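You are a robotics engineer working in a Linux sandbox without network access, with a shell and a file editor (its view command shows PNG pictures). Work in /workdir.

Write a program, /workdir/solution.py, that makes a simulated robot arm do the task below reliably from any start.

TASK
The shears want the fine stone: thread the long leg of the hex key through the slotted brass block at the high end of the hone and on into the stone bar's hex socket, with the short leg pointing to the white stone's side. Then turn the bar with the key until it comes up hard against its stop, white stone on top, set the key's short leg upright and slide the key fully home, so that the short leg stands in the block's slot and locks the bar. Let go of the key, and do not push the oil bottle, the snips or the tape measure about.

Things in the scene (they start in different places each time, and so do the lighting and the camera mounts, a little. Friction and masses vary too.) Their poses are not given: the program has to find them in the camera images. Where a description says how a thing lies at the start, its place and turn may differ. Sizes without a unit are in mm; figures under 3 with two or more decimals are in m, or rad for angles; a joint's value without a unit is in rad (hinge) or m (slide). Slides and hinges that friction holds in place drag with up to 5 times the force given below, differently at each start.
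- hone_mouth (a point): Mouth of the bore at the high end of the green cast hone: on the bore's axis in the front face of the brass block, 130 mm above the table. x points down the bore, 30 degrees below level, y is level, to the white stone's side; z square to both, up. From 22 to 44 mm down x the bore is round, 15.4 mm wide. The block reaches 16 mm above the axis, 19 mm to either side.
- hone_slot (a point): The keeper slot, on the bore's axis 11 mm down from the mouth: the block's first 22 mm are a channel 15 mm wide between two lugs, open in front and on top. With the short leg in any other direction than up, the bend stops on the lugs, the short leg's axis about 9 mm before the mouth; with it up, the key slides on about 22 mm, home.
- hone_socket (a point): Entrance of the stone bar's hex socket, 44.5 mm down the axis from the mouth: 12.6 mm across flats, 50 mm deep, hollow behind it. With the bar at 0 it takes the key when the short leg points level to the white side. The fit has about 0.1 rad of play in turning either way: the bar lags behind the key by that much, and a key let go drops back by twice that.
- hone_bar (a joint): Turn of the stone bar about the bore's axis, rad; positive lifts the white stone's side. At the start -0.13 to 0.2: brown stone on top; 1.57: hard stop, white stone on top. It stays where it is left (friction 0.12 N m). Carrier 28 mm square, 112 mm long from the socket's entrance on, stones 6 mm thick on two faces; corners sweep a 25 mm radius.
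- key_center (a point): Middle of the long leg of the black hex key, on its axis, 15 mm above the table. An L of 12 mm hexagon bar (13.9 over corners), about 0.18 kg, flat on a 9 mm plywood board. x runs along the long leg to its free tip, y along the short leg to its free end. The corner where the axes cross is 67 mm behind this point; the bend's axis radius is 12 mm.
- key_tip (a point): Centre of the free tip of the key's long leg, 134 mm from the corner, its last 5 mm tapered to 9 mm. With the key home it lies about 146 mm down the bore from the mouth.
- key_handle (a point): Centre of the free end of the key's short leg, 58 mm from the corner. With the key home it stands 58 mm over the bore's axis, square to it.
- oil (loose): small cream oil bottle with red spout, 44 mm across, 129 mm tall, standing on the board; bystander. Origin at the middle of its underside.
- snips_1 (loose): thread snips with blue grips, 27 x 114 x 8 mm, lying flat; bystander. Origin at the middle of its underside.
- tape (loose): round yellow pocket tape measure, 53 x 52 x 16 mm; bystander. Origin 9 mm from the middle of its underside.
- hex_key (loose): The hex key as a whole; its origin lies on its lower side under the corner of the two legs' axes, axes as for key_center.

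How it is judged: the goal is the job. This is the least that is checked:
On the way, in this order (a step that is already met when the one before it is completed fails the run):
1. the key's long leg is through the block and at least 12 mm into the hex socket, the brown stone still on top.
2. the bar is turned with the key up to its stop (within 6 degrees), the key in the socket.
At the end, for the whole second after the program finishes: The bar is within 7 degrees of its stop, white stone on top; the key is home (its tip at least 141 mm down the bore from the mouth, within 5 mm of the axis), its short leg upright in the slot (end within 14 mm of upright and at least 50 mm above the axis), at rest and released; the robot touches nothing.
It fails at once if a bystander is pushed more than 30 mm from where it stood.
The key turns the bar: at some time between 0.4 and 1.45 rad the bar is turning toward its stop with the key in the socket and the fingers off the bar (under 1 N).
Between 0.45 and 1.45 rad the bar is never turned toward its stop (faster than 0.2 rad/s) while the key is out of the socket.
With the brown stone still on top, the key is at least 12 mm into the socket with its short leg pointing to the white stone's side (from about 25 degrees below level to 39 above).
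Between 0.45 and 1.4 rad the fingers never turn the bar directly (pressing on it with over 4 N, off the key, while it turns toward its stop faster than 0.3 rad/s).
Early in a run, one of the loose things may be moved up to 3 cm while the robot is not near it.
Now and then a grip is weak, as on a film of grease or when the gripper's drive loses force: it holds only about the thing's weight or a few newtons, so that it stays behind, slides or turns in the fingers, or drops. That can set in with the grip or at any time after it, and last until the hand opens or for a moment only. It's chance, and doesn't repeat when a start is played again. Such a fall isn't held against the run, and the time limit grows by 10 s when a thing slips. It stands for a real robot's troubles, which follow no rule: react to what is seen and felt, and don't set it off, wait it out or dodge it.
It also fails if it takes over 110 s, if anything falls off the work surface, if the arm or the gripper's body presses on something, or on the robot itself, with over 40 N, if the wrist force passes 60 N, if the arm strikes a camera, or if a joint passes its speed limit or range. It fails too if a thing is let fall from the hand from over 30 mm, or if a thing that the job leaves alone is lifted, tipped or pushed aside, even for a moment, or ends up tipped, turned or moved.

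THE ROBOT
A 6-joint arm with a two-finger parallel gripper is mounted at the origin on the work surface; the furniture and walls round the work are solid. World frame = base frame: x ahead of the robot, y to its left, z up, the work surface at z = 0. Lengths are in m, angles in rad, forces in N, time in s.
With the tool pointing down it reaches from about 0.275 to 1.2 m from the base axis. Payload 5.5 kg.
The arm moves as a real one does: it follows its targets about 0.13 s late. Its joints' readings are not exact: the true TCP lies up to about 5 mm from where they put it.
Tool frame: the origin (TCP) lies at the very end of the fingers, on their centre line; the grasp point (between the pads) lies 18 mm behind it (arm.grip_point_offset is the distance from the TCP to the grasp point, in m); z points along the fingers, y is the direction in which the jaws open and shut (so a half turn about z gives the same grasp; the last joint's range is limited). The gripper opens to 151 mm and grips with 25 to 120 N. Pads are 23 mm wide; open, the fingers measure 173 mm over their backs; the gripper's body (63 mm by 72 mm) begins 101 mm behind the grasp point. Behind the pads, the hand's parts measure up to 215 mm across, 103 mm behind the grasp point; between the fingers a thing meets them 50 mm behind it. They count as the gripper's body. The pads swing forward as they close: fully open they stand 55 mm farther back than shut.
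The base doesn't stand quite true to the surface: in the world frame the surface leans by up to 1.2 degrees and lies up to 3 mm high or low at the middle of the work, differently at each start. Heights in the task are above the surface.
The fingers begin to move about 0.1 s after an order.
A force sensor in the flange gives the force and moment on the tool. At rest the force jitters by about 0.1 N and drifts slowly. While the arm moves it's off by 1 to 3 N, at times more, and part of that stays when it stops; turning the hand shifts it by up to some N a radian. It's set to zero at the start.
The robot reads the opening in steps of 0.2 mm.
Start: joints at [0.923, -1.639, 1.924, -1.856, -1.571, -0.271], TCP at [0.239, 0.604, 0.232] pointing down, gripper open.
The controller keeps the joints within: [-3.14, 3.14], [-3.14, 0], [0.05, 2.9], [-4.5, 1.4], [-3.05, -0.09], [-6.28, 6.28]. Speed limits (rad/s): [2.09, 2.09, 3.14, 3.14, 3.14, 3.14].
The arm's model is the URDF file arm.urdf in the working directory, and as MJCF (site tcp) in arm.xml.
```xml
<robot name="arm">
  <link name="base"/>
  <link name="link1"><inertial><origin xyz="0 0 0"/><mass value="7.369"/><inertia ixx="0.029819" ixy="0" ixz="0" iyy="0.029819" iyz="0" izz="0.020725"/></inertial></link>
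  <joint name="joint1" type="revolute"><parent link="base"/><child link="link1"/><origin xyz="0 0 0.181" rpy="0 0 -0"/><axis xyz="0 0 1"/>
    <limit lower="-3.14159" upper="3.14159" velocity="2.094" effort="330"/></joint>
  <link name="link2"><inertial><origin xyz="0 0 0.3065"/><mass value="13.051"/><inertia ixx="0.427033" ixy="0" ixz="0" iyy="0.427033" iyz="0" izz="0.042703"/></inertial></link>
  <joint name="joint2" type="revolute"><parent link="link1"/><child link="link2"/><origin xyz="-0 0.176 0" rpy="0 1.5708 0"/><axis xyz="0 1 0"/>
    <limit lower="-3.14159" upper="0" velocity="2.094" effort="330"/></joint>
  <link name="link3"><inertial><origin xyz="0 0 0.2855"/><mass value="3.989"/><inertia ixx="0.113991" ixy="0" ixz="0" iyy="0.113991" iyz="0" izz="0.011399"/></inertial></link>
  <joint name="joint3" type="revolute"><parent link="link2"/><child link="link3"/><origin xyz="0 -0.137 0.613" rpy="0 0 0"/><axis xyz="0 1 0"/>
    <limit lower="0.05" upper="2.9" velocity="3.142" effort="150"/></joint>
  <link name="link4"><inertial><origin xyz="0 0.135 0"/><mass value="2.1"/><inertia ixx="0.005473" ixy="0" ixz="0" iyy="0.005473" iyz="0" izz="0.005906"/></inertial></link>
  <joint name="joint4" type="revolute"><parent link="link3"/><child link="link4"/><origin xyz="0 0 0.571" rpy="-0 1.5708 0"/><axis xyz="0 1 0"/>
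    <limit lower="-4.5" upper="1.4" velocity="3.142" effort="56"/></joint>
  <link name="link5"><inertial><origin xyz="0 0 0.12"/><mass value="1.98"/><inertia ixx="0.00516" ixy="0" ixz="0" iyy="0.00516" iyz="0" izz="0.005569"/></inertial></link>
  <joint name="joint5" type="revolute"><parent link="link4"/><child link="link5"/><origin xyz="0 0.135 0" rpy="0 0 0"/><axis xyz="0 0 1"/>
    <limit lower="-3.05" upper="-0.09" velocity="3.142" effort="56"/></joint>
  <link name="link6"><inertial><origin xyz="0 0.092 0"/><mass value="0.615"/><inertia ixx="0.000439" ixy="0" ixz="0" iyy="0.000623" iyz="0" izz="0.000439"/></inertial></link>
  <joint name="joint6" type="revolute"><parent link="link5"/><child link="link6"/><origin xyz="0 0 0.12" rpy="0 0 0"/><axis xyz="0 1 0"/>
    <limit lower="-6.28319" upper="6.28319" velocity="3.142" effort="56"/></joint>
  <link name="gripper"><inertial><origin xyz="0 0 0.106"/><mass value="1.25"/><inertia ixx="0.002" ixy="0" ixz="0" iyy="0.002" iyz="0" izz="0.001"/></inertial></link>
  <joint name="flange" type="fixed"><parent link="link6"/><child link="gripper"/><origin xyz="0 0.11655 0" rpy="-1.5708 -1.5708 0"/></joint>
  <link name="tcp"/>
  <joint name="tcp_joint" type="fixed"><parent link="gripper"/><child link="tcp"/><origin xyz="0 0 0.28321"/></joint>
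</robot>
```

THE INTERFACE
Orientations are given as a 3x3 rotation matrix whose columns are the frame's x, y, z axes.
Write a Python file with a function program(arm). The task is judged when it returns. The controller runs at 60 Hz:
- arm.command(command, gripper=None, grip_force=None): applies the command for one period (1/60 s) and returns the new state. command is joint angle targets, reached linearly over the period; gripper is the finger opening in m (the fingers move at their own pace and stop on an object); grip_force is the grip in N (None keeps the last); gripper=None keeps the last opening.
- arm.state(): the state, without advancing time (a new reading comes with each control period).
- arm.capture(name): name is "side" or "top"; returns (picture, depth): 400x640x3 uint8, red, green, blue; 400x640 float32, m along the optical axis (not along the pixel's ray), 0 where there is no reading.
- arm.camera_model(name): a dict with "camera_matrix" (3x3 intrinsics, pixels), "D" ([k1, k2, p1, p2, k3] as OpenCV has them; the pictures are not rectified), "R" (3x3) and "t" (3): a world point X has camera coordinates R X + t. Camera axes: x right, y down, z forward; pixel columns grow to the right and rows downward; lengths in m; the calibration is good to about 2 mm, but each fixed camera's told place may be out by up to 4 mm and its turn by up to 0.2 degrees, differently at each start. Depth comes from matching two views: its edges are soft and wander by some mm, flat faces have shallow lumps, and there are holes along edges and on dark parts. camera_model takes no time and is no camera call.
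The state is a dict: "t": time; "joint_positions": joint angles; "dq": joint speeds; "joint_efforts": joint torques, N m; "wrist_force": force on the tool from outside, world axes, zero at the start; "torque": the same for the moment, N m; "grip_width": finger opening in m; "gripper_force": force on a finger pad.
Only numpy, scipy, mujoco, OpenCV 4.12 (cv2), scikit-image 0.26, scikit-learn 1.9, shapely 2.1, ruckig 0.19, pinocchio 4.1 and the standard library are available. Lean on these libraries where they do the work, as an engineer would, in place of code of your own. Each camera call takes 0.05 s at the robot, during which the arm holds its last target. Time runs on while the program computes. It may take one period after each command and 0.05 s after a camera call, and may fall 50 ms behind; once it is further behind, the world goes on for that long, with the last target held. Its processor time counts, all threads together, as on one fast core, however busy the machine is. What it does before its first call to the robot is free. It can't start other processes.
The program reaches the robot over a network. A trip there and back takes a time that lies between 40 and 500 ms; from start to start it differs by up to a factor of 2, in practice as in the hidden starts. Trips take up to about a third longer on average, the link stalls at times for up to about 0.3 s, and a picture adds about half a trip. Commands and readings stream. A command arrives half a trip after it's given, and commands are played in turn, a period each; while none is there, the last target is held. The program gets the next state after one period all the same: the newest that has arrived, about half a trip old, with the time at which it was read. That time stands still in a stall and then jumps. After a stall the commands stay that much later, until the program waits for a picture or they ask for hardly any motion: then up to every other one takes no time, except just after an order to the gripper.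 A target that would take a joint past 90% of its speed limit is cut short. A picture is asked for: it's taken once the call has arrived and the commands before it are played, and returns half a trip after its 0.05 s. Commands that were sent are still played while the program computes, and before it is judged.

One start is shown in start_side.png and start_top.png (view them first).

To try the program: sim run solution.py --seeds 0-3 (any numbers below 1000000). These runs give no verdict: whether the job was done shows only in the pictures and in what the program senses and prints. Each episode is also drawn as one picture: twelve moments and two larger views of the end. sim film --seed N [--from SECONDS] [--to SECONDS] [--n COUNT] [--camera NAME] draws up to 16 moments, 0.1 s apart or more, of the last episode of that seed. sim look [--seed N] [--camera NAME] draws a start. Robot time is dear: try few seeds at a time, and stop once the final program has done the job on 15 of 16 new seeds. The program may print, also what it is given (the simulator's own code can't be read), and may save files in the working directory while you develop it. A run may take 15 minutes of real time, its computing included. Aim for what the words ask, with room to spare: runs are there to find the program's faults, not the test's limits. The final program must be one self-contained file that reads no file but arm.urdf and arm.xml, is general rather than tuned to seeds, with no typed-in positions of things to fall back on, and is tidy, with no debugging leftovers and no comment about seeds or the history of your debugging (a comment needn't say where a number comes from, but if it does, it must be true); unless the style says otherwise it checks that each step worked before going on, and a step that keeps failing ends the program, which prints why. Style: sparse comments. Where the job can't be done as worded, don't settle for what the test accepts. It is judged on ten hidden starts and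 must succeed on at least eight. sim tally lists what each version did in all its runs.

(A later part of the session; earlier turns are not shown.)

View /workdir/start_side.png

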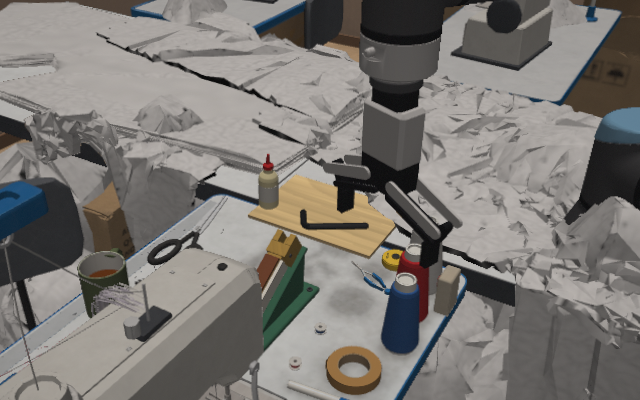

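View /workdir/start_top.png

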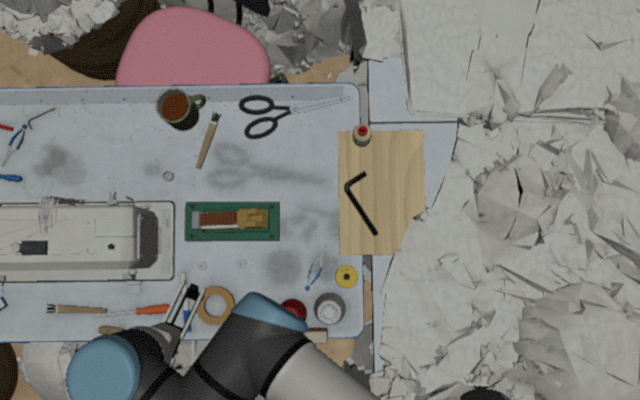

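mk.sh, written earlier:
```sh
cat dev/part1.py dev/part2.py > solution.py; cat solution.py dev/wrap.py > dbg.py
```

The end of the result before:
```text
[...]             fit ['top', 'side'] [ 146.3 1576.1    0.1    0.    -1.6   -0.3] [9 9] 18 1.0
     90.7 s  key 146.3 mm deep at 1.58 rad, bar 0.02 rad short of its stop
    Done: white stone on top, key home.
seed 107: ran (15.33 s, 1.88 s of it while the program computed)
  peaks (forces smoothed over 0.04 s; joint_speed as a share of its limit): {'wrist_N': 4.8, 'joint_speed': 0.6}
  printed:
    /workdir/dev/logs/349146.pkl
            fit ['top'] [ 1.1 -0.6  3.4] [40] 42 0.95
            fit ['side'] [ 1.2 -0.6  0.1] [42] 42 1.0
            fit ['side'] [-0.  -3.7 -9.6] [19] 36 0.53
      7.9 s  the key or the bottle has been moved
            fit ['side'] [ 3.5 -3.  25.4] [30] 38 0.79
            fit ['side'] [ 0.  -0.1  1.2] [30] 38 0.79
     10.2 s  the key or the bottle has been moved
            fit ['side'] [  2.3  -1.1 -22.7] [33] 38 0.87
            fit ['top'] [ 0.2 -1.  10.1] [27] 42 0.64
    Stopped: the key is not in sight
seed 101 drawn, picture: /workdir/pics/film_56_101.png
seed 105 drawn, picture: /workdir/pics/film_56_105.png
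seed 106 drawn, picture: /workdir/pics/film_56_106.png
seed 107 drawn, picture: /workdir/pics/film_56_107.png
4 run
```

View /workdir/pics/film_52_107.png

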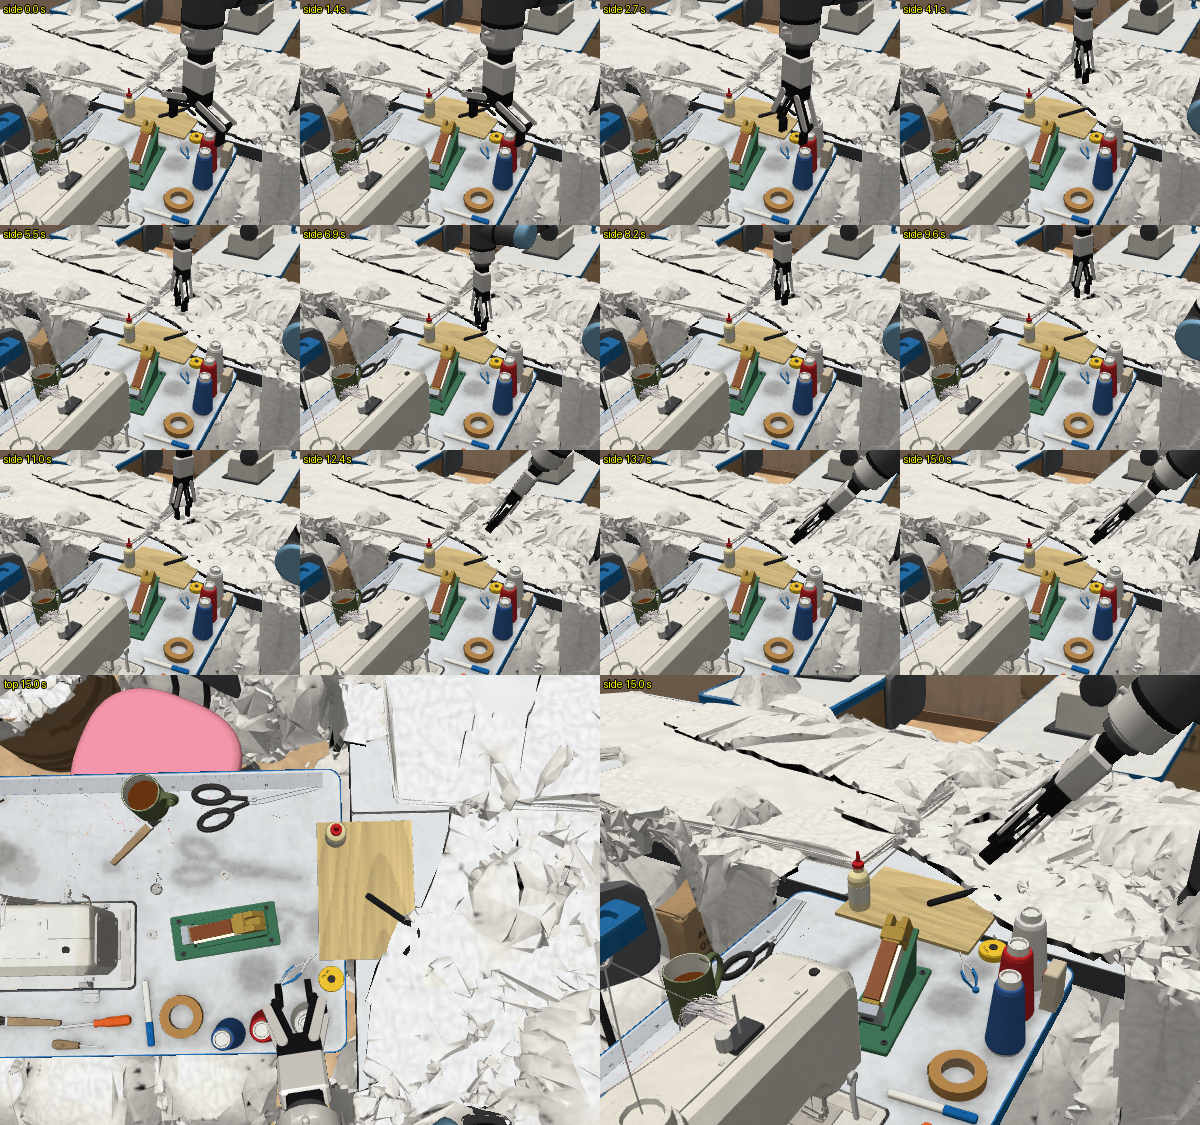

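```bash
cd /workdir && cat dev/part1.py
```

```bash
cd /workdir && cat dev/part2.py; cat dev/wrap.py dev/bar.py dev/ed.py mk.sh; ls dev dev/logs
```

```text
"""Thread the hex key into the hone, turn the stone bar to its stop and lock it with the key."""
from collections import namedtuple

import cv2
import mujoco
import numpy as np
from scipy.ndimage import map_coordinates
from scipy.optimize import least_squares
from scipy.spatial.transform import Rotation

MM = 1e-3
DT = 1 / 60
inv = np.linalg.inv
norm = np.linalg.norm


class Failure(Exception):
    """A step did not work."""


# ---------------------------------------------------------------- geometry

def shift(x=0.0, y=0.0, z=0.0):
    T = np.eye(4)
    T[:3, 3] = x, y, z
    return T


def turn(x=0.0, y=0.0, z=0.0):
    T = np.eye(4)
    T[:3, :3] = Rotation.from_rotvec([x, y, z]).as_matrix()
    return T


def apply(T, points):
    return np.asarray(points) @ T[:3, :3].T + T[:3, 3]


def rotation_between(A, B):
    return Rotation.from_matrix(B[:3, :3] @ A[:3, :3].T).as_rotvec()


def box(xs, ys, zs):
    return np.array([[x, y, z] for x in xs for y in ys for z in zs]) * MM


BOX_FACES = np.array([[0, 1, 3, 2], [4, 6, 7, 5], [0, 4, 5, 1], [2, 3, 7, 6], [0, 2, 6, 4], [1, 5, 7, 3]])

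# The key's frame has its origin where the two legs' axes cross.
LONG, SHORT, KEY_HALF = 134 * MM, 58 * MM, 6 * MM
BOARD = 9 * MM
KEY_AXIS = np.array([[x, 0, 0] for x in range(14, 128, 4)] + [[0, y, 0] for y in range(14, 55, 4)]) * MM
KEY_TANGENT = np.where(KEY_AXIS > 0, 1.0, 0.0)

FOOT_TO_MOUTH = shift(z=130 * MM) @ turn(y=np.pi / 6)
SOCKET, HOME = 44.5 * MM, 146 * MM
STOP, PLAY = 1.57, 0.1


def hone_parts(bar):
    """The hone as boxes in the frame under its mouth; sizes the task leaves out were measured in pictures."""
    def fixed(*sizes):
        return apply(FOOT_TO_MOUTH, box(*sizes))

    def turning(*sizes):
        return apply(FOOT_TO_MOUTH @ turn(x=bar), box(*sizes))

    ramp = fixed((3, 180), (-21.5, 21.5), (-40, -32))
    ramp[::2] = ramp[1::2] * [1, 1, 0] + [0, 0, 8 * MM]
    stand = [box((-31.3, 187.3), (-45.2, 45.2), (0, 8)), ramp, fixed((1, 182), (-28, 28), (-32, -26))]
    upward = [fixed((160.5, 178), (-19, 19), (-26, 14)),
              turning((150.5, 156.5), (-14, 14), (-14, 14)),
              turning((50.5, 150.5), (-14, 14), (-14, 14)),
              turning((50.5, 150.5), (14, 20), (-13, 13)),
              turning((50.5, 150.5), (-13, 13), (14, 20)),
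              turning((44.5, 50.5), (-14, 14), (-14, 14)),
              fixed((22, 44), (-19, 19), (-26, 16)),
              fixed((0, 22), (-19, 19), (-26, -7.7)),
              fixed((0, 22), (-19, -7.5), (-7.7, 16)),
              fixed((0, 22), (7.5, 19), (-7.7, 16))]
    return np.array(stand + upward)


PAINT_ORDER = {'top': range(13), 'side': [0, 1, 2, 10, 11, 12, 9, 8, 5, 6, 7, 4, 3]}


def hand_parts(opening):
    """Fingers, linkage, body and wrist as boxes in the tool frame."""
    half = opening / MM / 2
    return np.array([box((-12, 12), (-half - 11, half + 11), (-30, 0)),
                     box((-21, 21), (-half - 32, half + 32), (-125, -30)),
                     box((-32, 32), (-40, 40), (-250, -119)),
                     box((-60, 60), (-60, 60), (-460, -250))])


def key_in_bore(depth, angle):
    """Pose of the key in the mouth's frame, with its tip at this depth."""
    return shift(depth - LONG) @ turn(x=angle)


# ---------------------------------------------------------------- vision

class Camera:
    def __init__(self, name, model):
        self.name = name
        self.K, self.D, self.R, self.t = (np.array(model[k], float) for k in ('camera_matrix', 'D', 'R', 't'))
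        v, u = np.mgrid[:400, :640]
        xy = cv2.undistortPoints(np.dstack([u, v]).reshape(-1, 1, 2).astype(float), self.K, self.D)
        self.rays = np.dstack([xy.reshape(400, 640, 2), np.ones((400, 640))]) @ self.R

    @property
    def eye(self):
        return -self.R.T @ self.t

    def project(self, points):
        c = np.asarray(points) @ self.R.T + self.t
        xy = c[..., :2] / c[..., 2:]
        r2 = (xy ** 2).sum(-1, keepdims=True)
        return xy * (1 + self.D[0] * r2 + self.D[1] * r2 ** 2) * np.diag(self.K)[:2] + self.K[:2, 2]

    def on_plane(self, rays, plane, height):
        normal = plane[:3, 2]
        return self.eye + rays * ((height + normal @ (plane[:3, 3] - self.eye)) / (rays @ normal))[..., None]


class View:
    """A picture, and which of its pixels the robot or other tall things leave free."""

    def __init__(self, camera, shots, hand, opening):
        self.camera, self.hand = camera, hand
        self.image = np.mean([s[0] for s in shots], 0, dtype=np.float32)
        depth = shots[0][1]
        self.valid = depth > 0
        self.cloud = camera.eye + camera.rays * depth[..., None]
        hidden = np.uint8(self.valid & (self.cloud[..., 2] > 0.33))
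        for part in hand_parts(opening):
            cv2.fillConvexPoly(hidden, cv2.convexHull(np.int32(camera.project(apply(hand, part)))), 1)
        self.free = cv2.dilate(hidden, np.ones((7, 7))) == 0
        self.grey = cv2.GaussianBlur(self.image.max(2), (0, 0), 0.5)
        ground = cv2.morphologyEx(self.grey, cv2.MORPH_CLOSE, cv2.getStructuringElement(cv2.MORPH_ELLIPSE, (15, 15)))
        self.dark = np.clip((1 - self.grey / (ground + 1) - 0.15) / 0.35, 0, 1)

    def hsv(self):
        return cv2.cvtColor(np.uint8(cv2.GaussianBlur(self.image, (0, 0), 0.8)), cv2.COLOR_RGB2HSV)


def sample(image, uv, order=1):
    return map_coordinates(image, [uv[..., 1], uv[..., 0]], order=order)


def fit_boxes(view, model, start, steps, blur, rounds, keep):
    """Render and compare: fit the parameters of a model of evenly coloured boxes to a picture."""
    camera, p, steps, fine = view.camera, np.array(start, float), np.array(steps), 4
    corners = camera.project(model(p)).reshape(-1, 2)
    low = np.maximum(corners.min(0).astype(int) - 8, 0)
    high = np.minimum(corners.max(0).astype(int) + 9, [640, 400])
    size, window = tuple(int(n) for n in high - low), np.s_[low[1]:high[1], low[0]:high[0]]
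    image, keep = cv2.GaussianBlur(view.image, (0, 0), blur)[window], keep[window]

    def faces(q):
        parts = model(q)
        labels = np.zeros((size[1] * fine, size[0] * fine), np.uint8)
        uv = np.int32(np.round(((camera.project(parts) - low + 0.5) * fine - 0.5) * 16))
        quads = parts[:, BOX_FACES]
        normals = np.cross(quads[:, :, 1] - quads[:, :, 0], quads[:, :, 3] - quads[:, :, 0])
        facing = ((camera.eye - quads[:, :, 0]) * normals).sum(-1) > 0
        for i in PAINT_ORDER[camera.name]:
            for f in np.flatnonzero(facing[i]):
                cv2.fillConvexPoly(labels, uv[i, BOX_FACES[f]], int(1 + 6 * i + f), cv2.LINE_8, 4)
        return labels

    def soften(drawing):
        small = cv2.resize(drawing, size, interpolation=cv2.INTER_AREA).astype(np.float32)
        return cv2.GaussianBlur(small, (0, 0), np.hypot(blur, 0.55))

    def render(q):
        drawn = soften(cv2.LUT(cv2.merge([faces(q)] * 4), palette))
        return drawn[..., :3] + ground * (1 - drawn[..., 3:] / 255)

    weight = keep.astype(np.float32)
    for _ in range(rounds):
        labels = faces(p)
        ids = np.flatnonzero(np.bincount(labels.ravel())[1:] > 3 * fine ** 2) + 1
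        shares = np.stack([soften(np.uint8(labels == i) * 255).ravel() for i in ids], 1) / 255
        cover = soften(np.uint8(labels > 0) * 255) / 255
        outside = np.float32(cv2.erode(np.uint8(cover < 0.05), np.ones((3, 3))) * keep)
        ground = (cv2.GaussianBlur(image * outside[..., None], (0, 0), 1 + blur)
                  / (cv2.GaussianBlur(outside, (0, 0), 1 + blur)[..., None] + 1e-9))
        weighted = shares * weight.reshape(-1, 1)
        own = (image - ground * (1 - cover[..., None])).reshape(-1, 3)
        colours = np.linalg.solve(weighted.T @ shares + 0.01 * np.eye(len(ids)), weighted.T @ own)
        palette = np.zeros((256, 1, 4), np.uint8)
        palette[1:, 0] = 60, 60, 60, 255
        palette[ids, 0, :3] = np.clip(colours + 0.5, 0, 255)
        error = image - render(p)
        weight = np.float32(keep * (cover > 0.02) / (1 + (error ** 2).sum(-1) / 25 ** 2))
        J = np.stack([(render(p + d) - render(p - d)).ravel() / 2 for d in np.diag(steps)], 1)
        Jw = J * np.repeat(weight.ravel(), 3)[:, None]
        p += steps * np.clip(1.4 * np.linalg.solve(Jw.T @ J + 10 * np.eye(len(p)), Jw.T @ error.ravel()), -3, 3)
    return p


def find_table(top, near):
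    points = top.cloud[::2, ::2][top.valid[::2, ::2]]
    points = points[(norm(points[:, :2] - near[:2], axis=1) < 0.5) & (abs(points[:, 2]) < 0.025)]
    points = points[points[:, 1] > near[1] - 0.16]
    A, flat = np.c_[points[:, :2], np.ones(len(points))], slice(None)
    for band in (12, 9, 7, 7, 7):
        plane = np.linalg.lstsq(A[flat], points[flat, 2], rcond=None)[0]
        flat = abs(A @ plane - points[:, 2]) < band * MM
    return shift(z=plane[2]) @ turn(plane[1], -plane[0])


def find_hone(top, side):
    """Table plane, foot of the hone and the bar's angle. Also moves the side camera to agree with the top one."""
    _, labels, stats, _ = cv2.connectedComponentsWithStats(cv2.inRange(top.hsv(), (55, 70, 25), (90, 255, 255)))
    if len(stats) < 2:
        raise Failure('the hone is not in sight')
    green = labels == 1 + stats[1:, cv2.CC_STAT_AREA].argmax()
    table = find_table(top, np.median(top.cloud[green & top.valid], 0))
    plate = apply(inv(table), top.camera.on_plane(top.camera.rays[green], table, 8 * MM))
    centre, (a, b), degrees = cv2.minAreaRect(np.float32(plate[:, :2] / MM))
    if abs(max(a, b) - 216) > 20 or abs(min(a, b) - 88) > 20:
        raise Failure('the green patch in sight is not the size of the hone')
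    centre, yaw = np.array(centre) * MM, np.radians(degrees + 90 * (b > a))
    points = apply(inv(table), top.cloud[top.valid])
    high = points[(abs(points[:, 2] - 0.135) < 0.025) & (norm(points[:, :2] - centre, axis=1) < 0.1)]
    if (high[:, :2].mean(0) - centre) @ [np.cos(yaw), np.sin(yaw)] > 0:
        yaw += np.pi
    rough = table @ shift(*centre) @ turn(z=yaw) @ shift(-78 * MM)

    def placed(p):
        return rough @ shift(p[0], p[1]) @ turn(z=p[2])

    p = fit_boxes(top, lambda p: apply(placed(p), hone_parts(p[3])),
                  [0, 0, 0, 0.05], [MM, MM, 0.01, 0.05], 0.5, 8, top.free)
    foot, across = placed(p), side.camera.R[:2]
    keep = side.free & (cv2.dilate(np.uint8(side.valid & (side.cloud[..., 2] > 0.17)), np.ones((11, 11))) == 0)
    q = np.zeros(2)
    for blur in (2.5, 1.2):
        q = fit_boxes(side, lambda q: apply(foot, hone_parts(p[3])) + q @ across, q, [1.5 * MM] * 2, blur, 4, keep)
    v, u = np.mgrid[:400, :640]
    block = side.camera.project(apply(foot @ FOOT_TO_MOUTH, [35 * MM, 0, 0]) + q @ across)
    keep &= np.hypot(u - block[0], v - block[1]) < 42
    q = fit_boxes(side, lambda q: apply(foot, hone_parts(q[2])) + q[:2] @ across,
                  [*q, p[3]], [MM, MM, 0.05], 0.6, 5, keep)
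    side.camera.t[:2] += q[:2]
    return table, foot, (p[3] + q[2]) / 2


def bar_shortfall(top, mouth):
    """Angle by which the bar falls short of its stop, from how far the white stone lies off the middle."""
    x, y = np.meshgrid(np.arange(64, 140, 2) * MM, np.arange(-26, 26.1) * MM)
    points = apply(mouth, np.dstack([x, y, np.full(x.shape, 20 * MM)]))
    blue = sample(top.image[..., 2], top.camera.project(points)).mean(1)
    white = np.clip((blue - blue.min()) / np.ptp(blue) - 0.3, 0, 0.4)
    eye = apply(inv(mouth), top.camera.eye)
    return (white @ y[:, 0] / white.sum() - 3 * MM * eye[1] / eye[2]) / (17 * MM)


def half_crossing(profile, inside, outside, direction):
    """Where a profile, followed from a dark index toward a bright one, is halfway up."""
    run = profile[inside::direction][:abs(outside - inside) + 1]
    level = (run[0] + run[-1]) / 2
    i = np.argmax(run > level)
    return inside + direction * (i - (run[i] - level) / (run[i] - run[i - 1]))


def key_marks(view, pose, reach, exposed):
    """Find the dark bar across each station of the key's axis, and its two ends.

    Returns the marks (point of the key, direction in the picture, place found along it, weight)
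    and the grey levels at the stations that are in sight but gave no mark."""
    camera, step = view.camera, 0.25
    points = np.vstack([KEY_AXIS, [LONG, 0, 0], [0, SHORT, 0]])
    tangents = np.vstack([KEY_TANGENT, np.eye(3)[:2]])
    world = apply(pose, points)
    uv = camera.project(world)
    along = camera.project(apply(pose, points + tangents * MM)) - uv
    along /= norm(along, axis=1, keepdims=True)
    rays = world - camera.eye
    scale = camera.K[0, 0] / (rays @ camera.R[2])
    slant = abs((rays * (tangents @ pose[:3, :3].T)).sum(1)) / norm(rays, axis=1)
    in_sight = sample(view.free, uv, 0) & exposed(world) & (slant < 0.93)
    middle = int((reach + 9) / step)
    offsets = np.arange(-middle, middle + 1) * step
    marks, blank = [], in_sight.copy()
    for i in np.flatnonzero(in_sight):
        is_end = i >= len(KEY_AXIS)
        direction, sideways = (along[i], [-along[i, 1], along[i, 0]])[::1 if is_end else -1]
        line = uv[i] + offsets[:, None] * direction
        profile = sample(view.grey, line + np.array([-0.8, 0, 0.8])[:, None, None] * sideways).mean(0)
        spots = np.arange(middle - int(reach / step), middle + int(reach / step) + 1)
        half = int(6.6 * MM * scale[i] / step)
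        if is_end:
            contrast = 1 - np.maximum(profile[spots - 8], profile[spots - 16]) / (profile[spots + 8] + 1)
            best = spots[(contrast - 0.01 * abs(profile[spots] * 2 - profile[spots - 8] - profile[spots + 8])).argmax()]
            if contrast.max() < 0.35 or profile[best + 9] < profile[best - 9] + 15:
                continue
            found = (half_crossing(profile, best - 9, best + 9, 1) - middle) * step - 4 * MM * scale[i] * slant[i]
        else:
            core = (profile[spots - half + 4] + profile[spots] + profile[spots + half - 4]) / 3
            contrast = 1 - core / (np.minimum(profile[spots - half - 7], profile[spots + half + 7]) + 1)
            best = spots[contrast.argmax()]
            ends = [(best + s * (half - 7), best + s * (half + 7), s) for s in (-1, 1)]
            if contrast.max() < 0.3 or any(profile[b] < profile[a] + 10 for a, b, _ in ends):
                continue
            left, right = (half_crossing(profile, *e) for e in ends)
            if not 10 * MM < (right - left) * step / scale[i] < 16.5 * MM:
                continue
            found = ((left + right) / 2 - middle) * step
        blank[i] = False
        marks.append([*points[i], *direction, uv[i] @ direction + found, 2.0 if is_end else 1.0])
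    return np.reshape(marks, (-1, 7)), sample(view.grey, uv[blank])


KeyFit = namedtuple('KeyFit', 'p seen tested share')


def fit_key(views, model, start, sigma, reaches=(4, 2), exposed=lambda points: True):
    """Fit model(p, view) -> pose of the key, and count the marks that agree with it in each view.

    Stations that are black but give no mark, as before a dark background, count neither for nor against."""
    start, sigma, x = np.array(start, float), np.array(sigma), np.zeros(len(start))

    def pixels(x, view, found):
        return view.camera.project(apply(model(start + x * sigma, view), found[:, :3]))

    def misses(x):
        return [m[:, 6] * ((pixels(x, v, m) * m[:, 3:5]).sum(1) - m[:, 5]) for v, m in zip(views, marks)]

    for reach in reaches:
        marks, blanks = zip(*(key_marks(v, model(start + x * sigma, v), reach, exposed) for v in views))
        softness = reach / 4

        def residuals(x):
            r = np.concatenate(misses(x))
            return np.r_[r / (1 + (r / softness) ** 2) ** 0.25 / 0.5, x]

        x = least_squares(residuals, x, max_nfev=10).x
    seen = np.array([(abs(r) < 1).sum() for r in misses(x)])
    tested = 0
    for view, found, blank in zip(views, marks, blanks):
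        black = np.median(sample(view.grey, pixels(x, view, found))) if len(found) else 0
        tested += len(found) + (blank > 1.3 * black + 10).sum()
    return KeyFit(start + x * sigma, seen, tested, seen.sum() / max(tested, 1))


def best_match(views, place, options, exposed=lambda points: True):
    """Index of the option (the key's axis as points) that lies best on dark pixels once put at place(view)."""
    score = 0
    for view in views:
        points = apply(place(view), options)
        uv = view.camera.project(points)
        score += ((sample(view.dark, uv) - 0.45) * sample(view.free, uv, 0) * exposed(points)).sum(-1)
    return np.unravel_index(score.argmax(), score.shape)


def find_lying_key(view, table, around, least=0.4):
    """Pose of the key as it lies on the table or the board, either side up; None if it is not seen."""
    cell, n = 3 * MM, 120
    origin = apply(inv(table), around)[:2] - n * cell
    j, i = np.mgrid[:2 * n, :2 * n]
    grid = np.dstack([origin[0] + i * cell, origin[1] + j * cell, np.full(i.shape, BOARD + KEY_HALF)])
    dark = np.float32(sample(view.dark * view.free, view.camera.project(apply(table, grid))))
    outline = np.array([[LONG, 0, 0], [0, 0, 0], [0, SHORT, 0]]) - [LONG / 2, 0, 0]
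    best = (0, None)
    for flip in (0, np.pi):
        for yaw in np.radians(np.arange(0, 360, 6)):
            R = turn(z=yaw) @ turn(x=flip)
            line = [np.int32((apply(R, outline)[:, :2] / cell + 36) * 16)]
            core, halo = (cv2.polylines(np.zeros((73, 73), np.float32), line, False, 1, w, shift=4) for w in (2, 9))
            halo -= cv2.dilate(core, np.ones((3, 3))) * halo
            _, score, _, spot = cv2.minMaxLoc(cv2.filter2D(dark, -1, core / core.sum() - halo / halo.sum()))
            if score > best[0]:
                best = score, shift(*(origin + np.array(spot) * cell), BOARD + KEY_HALF) @ R @ shift(-LONG / 2)
    if best[0] < least:
        return None
    fit = fit_key([view], lambda p, _: table @ best[1] @ slide(p), np.zeros(3), [0.01, 0.01, 0.2])
    return table @ best[1] @ slide(fit.p) if fit.share > 0.7 and fit.seen[0] >= 18 else None


def slide(p):
    return shift(p[0], p[1]) @ turn(z=p[2])


def find_oil(view, table, near):
    """Foot of the oil bottle, from its red spout; None if it is not seen."""
    hsv = view.hsv()
    red = ((hsv[..., 0] < 5) | (hsv[..., 0] > 172)) & (hsv[..., 1] > 100) & (hsv[..., 2] > 45) & view.free
    _, _, stats, centres = cv2.connectedComponentsWithStats(np.uint8(red))
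    feet = [view.camera.on_plane(view.camera.rays[int(v + 0.5), int(u + 0.5)], table, 0.110) - table[:3, 2] * 0.101
            for (u, v), area in zip(centres, stats[:, cv2.CC_STAT_AREA]) if 15 < area < 200]
    return min((f for f in feet if norm(f - near) < 0.25), key=lambda f: norm(f - near), default=None)


def find_obstacles(top, table, near):
    """Points of tall things around the key, and of low coloured ones such as the snips and the tape measure."""
    hue, saturation, value = cv2.split(top.hsv())
    green_or_blue = (saturation > 90) & (hue > 45) & (hue < 130)
    yellow = (saturation > 108) & (hue > 19) & (hue < 35)
    coloured = (value > 40) & (green_or_blue | yellow)
    low = top.camera.on_plane(top.camera.rays[coloured & top.free], table, 0.01)
    points = top.cloud[top.valid & top.free]
    tall = points[abs(apply(inv(table), points)[:, 2] - 0.12) < 0.065]
    return [p[norm(p[:, :2] - near[:2], axis=1) < 0.22] for p in (tall, low)]
```

```text

# ---------------------------------------------------------------- robot

STIFFNESS = 45 / MM


def pad_setback(opening):
    """How far the finger ends stand behind the TCP at this opening."""
    return 0.0793 - np.sqrt(0.0793 ** 2 - (opening / 2) ** 2)


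class Robot:
    def __init__(self, arm):
        self.arm = arm
        self.model = mujoco.MjModel.from_xml_path('arm.xml')
        self.data = mujoco.MjData(self.model)
        self.cameras = {name: Camera(name, arm.camera_model(name)) for name in ('top', 'side')}
        self.state = arm.state()
        self.q = np.array(self.state['joint_positions'])
        self.target = self.actual = self.forward(self.q)
        self.opening = self.grip_force = None
        self.zero_force = np.zeros(3)

    def forward(self, q):
        self.data.qpos[:] = q
        mujoco.mj_kinematics(self.model, self.data)
        T = shift(*self.data.site_xpos[0])
        T[:3, :3] = self.data.site_xmat[0].reshape(3, 3)
        return T

    def inverse(self, T, q):
        q, J = q.copy(), np.zeros((6, 6))
        for _ in range(40):
            now = self.forward(q)
            error = np.r_[T[:3, 3] - now[:3, 3], rotation_between(now, T)]
            if norm(error) < 1e-5:
                return q
            mujoco.mj_comPos(self.model, self.data)
            mujoco.mj_jacSite(self.model, self.data, J[:3], J[3:], 0)
            change = np.linalg.solve(J.T @ J + 1e-6 * np.eye(6), J.T @ error)
            q += change / max(1, abs(change).max() / 0.3)
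        raise Failure('a pose is out of reach')

    @property
    def force(self):
        return self.state['wrist_force'] - self.zero_force

    @property
    def width(self):
        return self.state['grip_width']

    @property
    def empty(self):
        return self.opening == 0 and self.width < 3 * MM

    @property
    def weak(self):
        return self.opening == 0 and self.state['gripper_force'] < 0.7 * self.grip_force

    def step(self, T):
        self.q, self.target = self.inverse(T, self.q), T
        self.state = self.arm.command(self.q, gripper=self.opening, grip_force=self.grip_force)
        self.actual = self.forward(self.state['joint_positions'])

    def settle(self):
        for _ in range(90):
            self.step(self.target)
            if norm(self.actual[:3, 3] - self.target[:3, 3]) < 0.3 * MM and abs(self.state['dq']).max() < 0.005:
                break

    def tare(self):
        self.settle()
        readings = []
        for _ in range(8):
            self.step(self.target)
            readings.append(self.state['wrist_force'])
        self.zero_force = np.mean(readings, 0)

    def jaws(self, opening, force=None):
        """Open or close, and wait until the fingers have come to rest."""
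        self.opening, self.grip_force = opening, force
        widths, since = [], self.state['t']
        while self.state['t'] < since + 2.5:
            self.step(self.target)
            widths.append((self.state['t'], self.width))
            recent = [w for t, w in widths if t > self.state['t'] - 0.15]
            if self.state['t'] > since + 0.65 and len(recent) > 3 and np.ptp(recent) < 0.3 * MM:
                break

    def clamp(self, force):
        """Close gently on the key, trying again if the grip is weak. Returns whether it holds."""
        start = self.opening
        for attempt in range(3):
            if attempt:
                self.jaws(start, force)
            self.grip_force = force
            for opening in np.arange(start, 10 * MM, -0.8 * MM):
                self.opening = opening
                self.step(self.target)
            self.jaws(0.0, force)
            if self.empty or not self.weak:
                break
        return not self.weak

    def move(self, *goals, speed=0.35):
        """Free move through the goals; each leg starts while the one before is still slowing down."""
        start, legs, q, before, begin = self.target, [], self.q, self.target, 0.0
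        for goal in goals:
            way, spin, travel = goal[:3, 3] - before[:3, 3], rotation_between(before, goal), 0
            for part in (1 / 3, 2 / 3, 1):
                q, q_before = self.inverse(self.advance(before, way * part, spin * part), q), q
                travel = np.maximum(travel, 3 * abs(q - q_before))
            if (q < self.model.jnt_range[:, 0] + 0.05).any() or (q > self.model.jnt_range[:, 1] - 0.05).any():
                raise Failure('a pose is beyond the joint limits')
            length = max(0.25 + 1.3 * norm(way) / speed, 0.2 + (travel / [0.8, 0.8, 1.2, 1.2, 1.2, 1.25]).max())
            legs.append((begin, length, way, spin))
            before, begin = goal, begin + length - min(0.2 * length, 0.15)
        for t in np.arange(0, legs[-1][0] + legs[-1][1] + DT, DT):
            T = start
            for begin, length, way, spin in legs:
                u = np.clip((t - begin) / length, 0, 1)
                u = u ** 3 * (10 - 15 * u + 6 * u * u)
                T = self.advance(T, way * u, spin * u)
            self.step(T)

    @staticmethod
    def advance(T, way, spin):
        moved = turn(*spin) @ T
        moved[:3, 3] = T[:3, 3] + way
        return moved

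    def push(self, direction, distance, limit, lead, yielding=0.0):
        """Advance until the force against the motion reaches the limit; returns whether it was stopped.

        The target never leads the measured position by more than lead(way), which bounds the force
        whatever the delay. Sideways the hand gives way to the force, at `yielding` m/s per N."""
        start, s, aside, since = self.target, 0.0, np.zeros(3), self.state['t']
        while self.state['t'] < since + 4 + distance / (1.5 * MM):
            made = (self.actual[:3, 3] - start[:3, 3]) @ direction
            against = -self.force @ direction
            if against > limit or norm(self.force) > limit + 20:
                self.step(shift(*(aside + direction * (made - 0.3 * MM))) @ start)
                return True
            if s >= distance or self.empty:
                return False
            sideways = self.force + against * direction
            aside += sideways * max(0, 1 - 1.5 / (norm(sideways) + 1e-9)) * yielding * DT
            ahead = made + lead(made) + max(against, 0) / STIFFNESS
            s = min(max(s, min(s + lead(made) / 0.25 * DT, ahead)), distance)
            self.step(shift(*(aside + direction * s)) @ start)
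        return True

    def look(self, name, count=1):
        self.settle()
        shots = [self.arm.capture(name) for _ in range(count)]
        return View(self.cameras[name], shots, self.actual, self.width)


# ---------------------------------------------------------------- the job

CLEAR_OF_THINGS, CLEAR_OF_KEY = 0.165, 0.25
FINGER_GAP = 1.5 * MM
STANDOFF, LODGED, SEATED, CLEAR_OF_LUGS = -22 * MM, 32 * MM, SOCKET + 12 * MM, 112 * MM
THREADING_REACH = 57 * MM
GIVE = 0.15 * MM  # per second and newton
MAX_ROUNDS = 7
RELEASE, LOOSE = 34 * MM, 17 * MM

KeyInBore = namedtuple('KeyInBore', 'depth angle pose')


def leg_grip(along):
    """Tool in the key's frame, holding the long leg from above."""
    return shift(along, 0, FINGER_GAP - KEY_HALF) @ turn(x=np.pi)


def crank_grip(lean):
    """Tool in the key's frame on the short leg: jaws along the bore, leaning so that it ends the turn above level."""
    return shift(y=45 * MM) @ turn(x=-lean) @ turn(z=np.pi / 2) @ turn(x=np.pi) @ shift(z=12 * MM)


def back(T, distance):
    return T @ shift(z=-distance)


def threading_lead(depth):
    """Slow where the tip can meet an edge: at the mouth, the round bore and the socket."""
    near_edge = any(abs(depth - edge) < 4.5 * MM for edge in (0, 22 * MM, SOCKET + MM))
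    return 1.2 * MM if near_edge else 2.5 * MM if depth < SEATED else 3.5 * MM


class Job:
    def __init__(self, arm):
        self.robot = Robot(arm)
        self.table, self.foot, self.bar = find_hone(self.robot.look('top', 2), self.robot.look('side'))
        self.mouth = self.foot @ FOOT_TO_MOUTH
        self.up, self.axis = self.table[:3, 2], self.mouth[:3, 0]
        # The table's height is known better beforehand than the depth picture gives it.
        self.offset = np.array([0, 0, -0.75 * apply(self.foot, [-0.08, 0, 0])[2]])
        self.height_known = self.offset_known = self.at_stop = False
        self.grip = self.planned_grip = self.picked_at = self.face = self.way_out = None

    def note(self, text):
        print(f"{self.robot.state['t']:5.1f} s  {text}")

    def real(self, T):
        """From where the cameras put a pose to where the joints do."""
        return shift(*self.offset) @ T

    def raised(self, T, height):
        return shift(*self.up * max(0, height - apply(inv(self.real(self.table)), T[:3, 3])[2])) @ T

    def nearer_half_turn(self, key, grip):
        def cost(option):
            wrist = self.robot.inverse(key @ option, self.robot.q)[5]
            return abs(wrist - self.robot.q[5]) + 5 * max(0, abs(wrist) - 2.8)

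        return min((grip, grip @ turn(z=np.pi)), key=cost)

    def holding(self, depth, angle):
        return self.real(self.mouth @ key_in_bore(depth, angle) @ self.grip)

    def held_depth(self):
        return apply(inv(self.real(self.mouth)) @ self.robot.target @ inv(self.grip), [LONG, 0, 0])[0]

    def held_angle(self, hand):
        R = inv(self.mouth) @ hand @ inv(self.grip)
        return (np.arctan2(R[2, 1], R[1, 1]) + 2) % (2 * np.pi) - 2

    def stand_by(self):
        """Withdraw to where both cameras see the hone and the board."""
        robot, key = self.robot, self.mouth @ key_in_bore(80 * MM, 0) @ turn(y=-np.pi / 6)
        goal = back(self.real(key @ self.nearer_half_turn(key, crank_grip(0.7))), 0.14)
        robot.move(self.raised(robot.target, CLEAR_OF_KEY), goal)

    def let_go(self):
        self.robot.jaws(RELEASE)
        self.robot.move(back(self.robot.target, 0.06))

    # Picking the key up

    def choose_grip(self, key, oil, tall, low):
        """Place on the long leg and opening that keep the hand clear, and the way out from whatever is nearest."""
        if oil is not None:
            ring = [[np.cos(a), np.sin(a), 0] for a in np.arange(0, 2 * np.pi, 0.2)]
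            tall = np.vstack([tall[norm(tall[:, :2] - oil[:2], axis=1) > 60 * MM], oil + 22 * MM * np.array(ring)])
        tall, low = (apply(inv(key), points)[:, :2] for points in (tall, low))

        def gap(points, along, half_size):
            outside = abs(points - [along, 0]) - half_size
            return (norm(np.maximum(outside, 0), axis=1) + np.minimum(outside.max(1), 0)).min(initial=14 * MM)

        def clearance(along, opening):
            return min(gap(tall, along, [21 * MM, opening / 2 + 30 * MM]),
                       gap(low, along, [12 * MM, opening / 2 + 11 * MM]))

        def merit(option):
            along, opening = option
            return (clearance(along, opening) + 0.3 * opening - 0.1 * min(abs(along - 42 * MM), 20 * MM)
                    - 7 * MM * (along > THREADING_REACH))

        best = max(((along * MM, opening * MM) for along in range(24, 125, 2) for opening in (30, 34, 40)), key=merit)
        if clearance(*best) < -3 * MM:
            raise Failure('there is no room for the fingers at the key')
        points = np.vstack([tall, low, [1, 1]])
        nearest = points[norm(points - [42 * MM, 0], axis=1).argmin()]
        return *best, key[:3, 1] * -np.sign(nearest[1])

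    def has_moved(self, side, key, oil):
        """Whether the side view shows the key or the bottle out of place; None if it shows too little of the key."""
        spout = None if oil is None else find_oil(side, self.table, oil)
        if spout is not None and 12 * MM < norm(spout - oil) < 50 * MM:
            return True
        tall = side.valid & (apply(inv(self.table), side.cloud)[..., 2] > 40 * MM)
        side.free &= cv2.dilate(np.uint8(tall), np.ones((9, 9))) == 0
        fit = fit_key([side], lambda p, _: key @ slide(p), np.zeros(3), [5 * MM, 5 * MM, 0.05])
        if fit.tested < 6:
            return None
        return bool(fit.share < 0.8 or norm(fit.p * [0.6, 1, 0.06]) > 4 * MM)

    def reach_for_key(self, top):
        """Bring the fingers just over the key, following it or the bottle if they are moved meanwhile.

        Returns the key's pose, and whether it was confirmed from close by."""
        robot, key, oil = self.robot, None, None
        for _ in range(4):
            if key is None:
                key = find_lying_key(top, self.table, self.foot[:3, 3])
                if key is None:
                    raise Failure('the key is not in sight')
                oil, things = find_oil(top, self.table, key[:3, 3]), find_obstacles(top, self.table, key[:3, 3])
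            along, robot.opening, self.way_out = self.choose_grip(key, oil, *things)
            self.face = 0.0 if key[2, 2] > 0 else np.pi
            self.grip = self.planned_grip = self.nearer_half_turn(key, turn(x=self.face) @ leg_grip(along))
            goal = self.real(key @ self.grip)
            robot.move(self.raised(goal, CLEAR_OF_THINGS))
            if self.height_known:
                return key, True
            side = robot.look('side')
            if not self.has_moved(side, key, oil):
                robot.move(back(goal, 35 * MM), speed=0.25)
                moved = self.has_moved(robot.look('side'), key, oil)
                if not moved:
                    return key, moved is not None
                robot.move(self.raised(goal, CLEAR_OF_THINGS))
                side = robot.look('side')
            self.note('the key or the bottle has been moved')
            before, key = key, find_lying_key(side, self.table, key[:3, 3], 0.65)
            oil = find_oil(side, self.table, before[:3, 3])
            if key is None or oil is None or norm(key[:3, 3] - before[:3, 3]) > 0.06:
                self.stand_by()
                key, top = None, robot.look('top')
        raise Failure('the key does not stay where it was seen')

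    def pick(self, top):
        """Feel for the surface beside the key, close on its long leg and lift it. Returns whether it is held."""
        robot = self.robot
        key, confirmed = self.reach_for_key(top)
        goal, opening = self.real(key @ self.grip), robot.opening
        margin = (3 if self.height_known else 6.5 if confirmed else 17) * MM
        robot.move(back(goal, margin - pad_setback(opening)), speed=0.25)
        robot.tare()
        touched = robot.push(-self.up, margin + 17 * MM, 2.5, lambda s: 0.8 * MM)
        lift = (robot.actual[:3, 3] - goal[:3, 3]) @ self.up + pad_setback(robot.width) + FINGER_GAP
        if not touched or lift > 8 * MM:
            return False
        goal = self.picked_at = shift(*self.up * lift) @ goal
        if not self.height_known:
            self.offset, self.height_known = self.offset + self.up * lift, True
        robot.step(goal)
        if not robot.clamp(25):
            return False
        robot.move(back(goal, 4 * MM))
        robot.jaws(0.0, 50)
        if robot.weak:
            return False
        robot.move(self.raised(goal, CLEAR_OF_THINGS), speed=0.25)
        return not robot.empty

    def put_down(self):
        """Lay the key back where it came from."""
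        robot = self.robot
        slid = (inv(self.planned_grip) @ self.grip)[0, 3]
        goal = back(self.picked_at @ shift(slid), 0.1)
        robot.move(self.raised(robot.target, 0.23), self.raised(goal, 0.23), goal)
        robot.grip_force = 25
        robot.tare()
        robot.push(-self.up, 0.094, 15, lambda s: 8 * MM)

    # Threading

    def line_up(self, from_board):
        """Hold the key before the mouth, and measure its place in the fingers and the arm's offset from the cameras."""
        robot = self.robot
        rolled = self.holding(STANDOFF, self.face - 0.7)
        level = self.foot @ turn(x=self.face) @ self.planned_grip
        level[:3, 3] = rolled[:3, 3]
        robot.move(*([level, rolled] if from_board else [rolled]))
        if robot.empty:
            return False
        views = [robot.look('top', 2)]
        robot.move(self.holding(STANDOFF, self.face + self.bar))
        views.append(robot.look('side'))
        centre = shift(self.planned_grip[0, 3]) @ turn(x=self.face)

        def in_hand(x, y, z, roll, pitch, yaw):
            return (inv(self.planned_grip) @ centre @ shift(0, y, z) @ turn(0, pitch, yaw) @ turn(roll)
                    @ shift(x) @ inv(centre))

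        def fitted(start):
            sigma = np.r_[[1.5, 1.5, 1.5] if self.offset_known else [5, 5, 2], 5, 0.2, 1.5] * MM
            return fit_key(views, lambda p, view: shift(*-p[:3]) @ view.hand @ in_hand(*p[3:]),
                           np.r_[self.offset, start], np.r_[sigma, 0.1, 0.08, 0.005], (7, 4, 2))

        fit = fitted(np.zeros(6))
        if fit.share < 0.85 or fit.seen[0] < 8:
            slips = [(x * MM, 0, 0, roll, pitch, 0) for x in range(-36, 37, 6)
                     for roll in np.arange(-0.6, 0.31, 0.15) for pitch in np.arange(-0.24, 0.65, 0.06)]
            options = np.array([apply(in_hand(*slip), KEY_AXIS) for slip in slips])
            i, = best_match(views, lambda view: shift(*-self.offset) @ view.hand, options)
            fit = max(fit, fitted(slips[i]), key=lambda f: f.seen.sum())
        if robot.weak or fit.seen[0] < 4 or fit.seen[1] < 10 or fit.share < 0.7:
            return False
        self.offset, self.offset_known, self.grip = fit.p[:3], True, inv(in_hand(*fit.p[3:]))
        return -0.25 < fit.p[7] < 0.65 and abs(fit.p[6]) < 0.7 and self.deepest() > LODGED + 6 * MM

    def deepest(self):
        """How far the key goes in before the fingers reach the block."""
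        return min(84 * MM, LONG - self.grip[0, 3] - 17 * MM)

    def advance_key(self, goal, lead, limit=12):
        """Push the clamped key to a depth, trying other angles when its tip is stopped at the socket."""
        robot = self.robot
        for change in (0.12, -0.12, 0.24, -0.24, None):
            start = self.held_depth()
            blocked = robot.push(self.axis, goal - start, limit, lambda s: lead(start + s), GIVE)
            depth = self.held_depth()
            if not blocked or change is None or not SOCKET - 4 * MM < depth < SEATED + 2 * MM:
                return not blocked
            robot.move(shift(*self.axis * (SOCKET - 3 * MM - depth)) @ robot.target)
            self.swing(self.bar + change, 0.4)

    def thread(self):
        """Returns whether the key is far enough in the bore to be let go; if not, it is drawn out again."""
        robot = self.robot
        robot.move(self.holding(-4.5 * MM, self.face + self.bar))
        robot.tare()
        if self.advance_key(LODGED + 4 * MM, threading_lead) and not robot.empty:
            expected = self.held_depth(), self.held_angle(robot.target)
            key = self.find_key_in_bore([robot.look('side')], expected)
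            if key is not None and key.depth > LODGED:
                if self.face:
                    # A key that lay upside down is rolled toward upright, to be turned on by its short leg.
                    self.swing(np.pi - 1.0, 0.6)
                else:
                    self.advance_key(self.deepest(), threading_lead)
                return True
        robot.push(-self.axis, self.held_depth() - STANDOFF, 25, lambda s: 7 * MM, GIVE)
        return False

    def bring_key_to_bore(self, top):
        robot = self.robot
        if not self.pick(top):
            self.note('the grip on the key did not hold')
            robot.jaws(robot.opening or RELEASE)
            robot.move(self.raised(robot.target, CLEAR_OF_THINGS))
            return
        crowded = self.grip[0, 3] > THREADING_REACH
        if crowded:
            self.picked_at = shift(*self.way_out * 35 * MM) @ self.picked_at
        for attempt in range(0 if crowded else 2):
            if not self.line_up(attempt == 0):
                break
            if self.thread():
                return self.let_go()
            self.note('the key did not go into the bore')
            if robot.weak:
                break
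        if robot.empty:
            self.note('the key fell from the fingers')
        else:
            self.note('laying the key down to grip it afresh')
            self.put_down()
        robot.jaws(RELEASE)
        robot.move(self.raised(robot.target, CLEAR_OF_THINGS))

    def find_key_in_bore(self, views, expected=None):
        def exposed(points):
            p = apply(inv(self.mouth), points)
            return (p[..., 0] < -4 * MM) | (np.hypot(p[..., 1], p[..., 2]) > 24 * MM)

        def model(p, view=None):
            return self.mouth @ shift(25 * MM, *p[2:4]) @ turn(0, *p[4:]) @ key_in_bore(p[0] - 25 * MM, p[1])

        if expected is None:
            depths, angles = np.arange(20, 150, 2) * MM, np.arange(-1.8, 2.6, 0.08)
            turned = np.array([apply(key_in_bore(0, a), KEY_AXIS) for a in angles])
            i, j = best_match(views, lambda _: self.mouth, turned + depths[:, None, None, None] * [1, 0, 0], exposed)
            expected = depths[i], angles[j]
        wobble = 0.04 if expected[0] < SEATED else 0.008
        fit = fit_key(views, model, [*expected, 0, 0, 0, 0],
                      [5 * MM, 0.2, 0.5 * MM, 0.5 * MM, wobble, wobble], (4, 2), exposed)
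        return KeyInBore(*fit.p[:2], model(fit.p)) if fit.share > 0.7 and fit.seen.sum() >= 5 * len(views) else None

    # Turning and locking

    def swing(self, goal, rate, stop=30):
        """Turn the held key about the bore. Ends early, and true, if the resistance rises by `stop` newtons."""
        robot, angle, resistance, least = self.robot, self.held_angle(self.robot.target), [], np.inf
        local = turn(x=-angle) @ inv(self.real(self.mouth)) @ robot.target
        while abs(goal - angle) > 1e-4 and not robot.empty:
            angle += np.clip(goal - angle, -rate * DT, rate * DT)
            tangent = (self.mouth @ turn(x=angle))[:3, 2]
            binding = robot.force - tangent * (robot.force @ tangent)
            self.offset = self.offset + binding * max(0, 1 - 7 / (norm(binding) + 1e-9)) * GIVE * DT
            robot.step(self.real(self.mouth) @ turn(x=angle) @ local)
            resistance.append(-robot.force @ tangent)
            recent = np.mean(resistance[-8:])
            least = min(least, recent) if len(resistance) > 20 else least
            if recent - least > stop or norm(robot.force) > 40:
                return True
        return False

    def take_short_leg(self, key):
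        robot = self.robot
        self.grip = self.nearer_half_turn(key.pose, crank_grip(np.clip(np.pi / 4, key.angle - 1.2, key.angle + 0.9)))
        goal = self.real(key.pose @ self.grip)
        robot.opening = RELEASE
        robot.move(self.raised(back(goal, 0.05), 0.22), back(goal, 0.04), goal, speed=0.2)
        robot.tare()

    def slide_key(self, goal):
        """Move the key along the bore with the jaws loose about its short leg, so that it cannot wedge."""
        robot = self.robot
        if robot.opening != LOOSE:
            robot.jaws(LOOSE, 25)
            robot.tare()
        way = goal - self.held_depth()
        robot.push(self.axis * np.sign(way), abs(way), 12, lambda s: 4 * MM, GIVE)

    def seat(self, key):
        """Finish threading a key that was let go short of the socket."""
        if not self.robot.clamp(40):
            return
        self.robot.move(self.holding(key.depth, key.angle))
        if key.depth < SOCKET + 3 * MM:
            self.swing(self.bar, 0.5)
        self.advance_key(75 * MM, lambda depth: 2.5 * MM, 15)

    def turn_bar(self, key):
        robot = self.robot
        if key.depth > CLEAR_OF_LUGS + 4 * MM:
            self.slide_key(CLEAR_OF_LUGS - 6 * MM)
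            if self.held_depth() > CLEAR_OF_LUGS:
                return
        if not robot.clamp(40):
            return
        self.swing(min(key.angle, STOP - 0.5), 0.4)
        self.swing(STOP, 0.45)
        # The hex starts to cam over in its socket if it is forced far past the stop.
        felt = self.swing(STOP + 0.45, 0.13, stop=2.8)
        self.at_stop = felt and self.held_angle(robot.actual) > STOP + PLAY and not robot.weak

    def lock_bar(self):
        robot = self.robot
        if robot.opening and not robot.clamp(30):
            return
        self.swing(STOP, 0.4)
        self.slide_key(HOME + 10 * MM)
        if self.held_depth() < CLEAR_OF_LUGS:
            robot.move(shift(*self.axis * -3 * MM) @ robot.target)
            if robot.clamp(25):
                self.advance_key(CLEAR_OF_LUGS, lambda depth: 4 * MM, 20)
                self.slide_key(HOME + 10 * MM)

    def work_short_leg(self, key):
        self.take_short_leg(key)
        if key.depth < SEATED:
            self.seat(key)
        else:
            if not self.at_stop:
                self.turn_bar(key)
            if self.at_stop:
                self.lock_bar()
        self.let_go()

    def run(self):
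        """Do the next thing that the pictures call for, until they show the job done."""
        robot, key = self.robot, None
        top = robot.look('top')
        for _ in range(MAX_ROUNDS):
            if key is None:
                self.bring_key_to_bore(top)
            else:
                self.work_short_leg(key)
            self.stand_by()
            top = robot.look('top')
            key = self.find_key_in_bore([top, robot.look('side')])
            shortfall = bar_shortfall(top, self.mouth)
            self.at_stop = shortfall < 0.07
            where = 'not in the bore' if key is None else f'{key.depth / MM:.1f} mm deep at {key.angle:.2f} rad'
            status = f'key {where}, bar {shortfall:.2f} rad short of its stop'
            self.note(status)
            if self.at_stop and key is not None and key.depth > HOME - 3 * MM and abs(key.angle - STOP) < 0.15:
                return
        raise Failure(f'not done after {MAX_ROUNDS} rounds: {status}')


def program(arm):
    cv2.setNumThreads(1)
    try:
        Job(arm).run()
        print('Done: white stone on top, key home.')
    except Failure as failure:
        print('Stopped:', failure)

import pickle as _pk, os as _os, time as _time
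np.set_printoptions(suppress=True, linewidth=200, precision=3)
_program = program
class _Rec:
    def __init__(s, arm):
        s.a = arm; s.buf = []
        m = {n: arm.camera_model(n) for n in ('top', 'side')}
        s.name = '/workdir/dev/logs/%06d.pkl' % (abs(m['top']['t'][0]) * 1e6)
        s.f = open(s.name, 'wb', buffering=0); _pk.dump(('m', m), s.f); print(s.name)
    def state(s): return s.a.state()
    def camera_model(s, n): return s.a.camera_model(n)
    def capture(s, n):
        r = s.a.capture(n); _pk.dump(('c', n, r, s.a.state()), s.f); return r
    def command(s, q, gripper=None, grip_force=None):
        r = s.a.command(q, gripper=gripper, grip_force=grip_force); _pk.dump(('s', q, gripper, r), s.f); return r
def program(arm):
    _program(_Rec(arm))
_fk = fit_key
def fit_key(views, *a, **k):
    f = _fk(views, *a, **k); print('        fit', [v.camera.name for v in views], (f.p * 1e3).round(1), f.seen, f.tested, round(f.share, 2)); return f
_push = Robot.push
def _p(s, d, *a):
    r = _push(s, d, *a); print('        push %.1f' % s.state['t'], round(a[0], 3), r, s.force.round(1), s.width, round(s.state['gripper_force'])); return r
Robot.push = _p
import sys; sys.path.insert(0,'dev')
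from log import *
def setup(L):
    cams={n:Camera(n,L[0][1][n]) for n in('top','side')}
    C=[e for e in L if e[0]=='c']
    V=lambda es: View(cams[es[0][1]],[e[2] for e in es],fk(es[0][3]['joint_positions']),es[0][3]['grip_width'])
    return C,V,find_hone(V(C[:2]),V(C[2:3]))
if __name__=='__main__':
    L=load(sys.argv[1]); C,V,(table,foot,bar)=setup(L); print(bar)
    for e in C[-int(sys.argv[2]):]:
        v=V([e]); keep=v.free&(cv2.dilate(np.uint8(v.valid&(v.cloud[...,2]>.17)),np.ones((11,11)))==0) if e[1]=='side' else v.free
        print(e[1],e[3]['t'],[fit_boxes(v,lambda p:apply(foot,hone_parts(p[0])),[a],[.05],.6,25,keep) for a in (1.4,1.7)])
import re
class Ed:
    def __init__(s,p): s.p=p; s.s=open(p).read()
    def rep(s,a,b):
        assert s.s.count(a)==1,(s.s.count(a),a); s.s=s.s.replace(a,b)
    def fn(s,name,new):
        m=re.search(r'^( *)def %s\(.*?(?=\n\n+\1?(def |class |# |@)|\n\n\n)'%name,s.s,re.S|re.M)
        s.s=s.s[:m.start()]+new.rstrip('\n')+s.s[m.end()+(0 if new else 2):]
    def save(s): open(s.p,'w').write(s.s)
cat dev/part1.py dev/part2.py > solution.py; cat solution.py dev/wrap.py > dbg.py
dev:
a.png
b.png
bar.py
cap_1799222269902.pkl
cap_1799222269936.pkl
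cap_1799222270353.pkl
cap_1799222270388.pkl
cap_1799222461307.pkl
cap_1799222461481.pkl
cap_1799222461908.pkl
cap_1799222461968.pkl
cap_1799222468966.pkl
cap_1799222469562.pkl
cap_1799222469808.pkl
cap_1799222470310.pkl
cap_1799222476709.pkl
cap_1799222476807.pkl
cap_1799222477502.pkl
cap_1799222479356.pkl
ed.py
f.py
fault.py
fault2.py
log.py
logs
p.py
part1.py
part2.py
probe.pkl
t.py
v.py
vis.py
wrap.py

dev/logs:
300288.pkl
313698.pkl
316020.pkl
316584.pkl
317457.pkl
328191.pkl
333484.pkl
337583.pkl
342962.pkl
343851.pkl
344222.pkl
346094.pkl
349146.pkl
350757.pkl
368743.pkl
```

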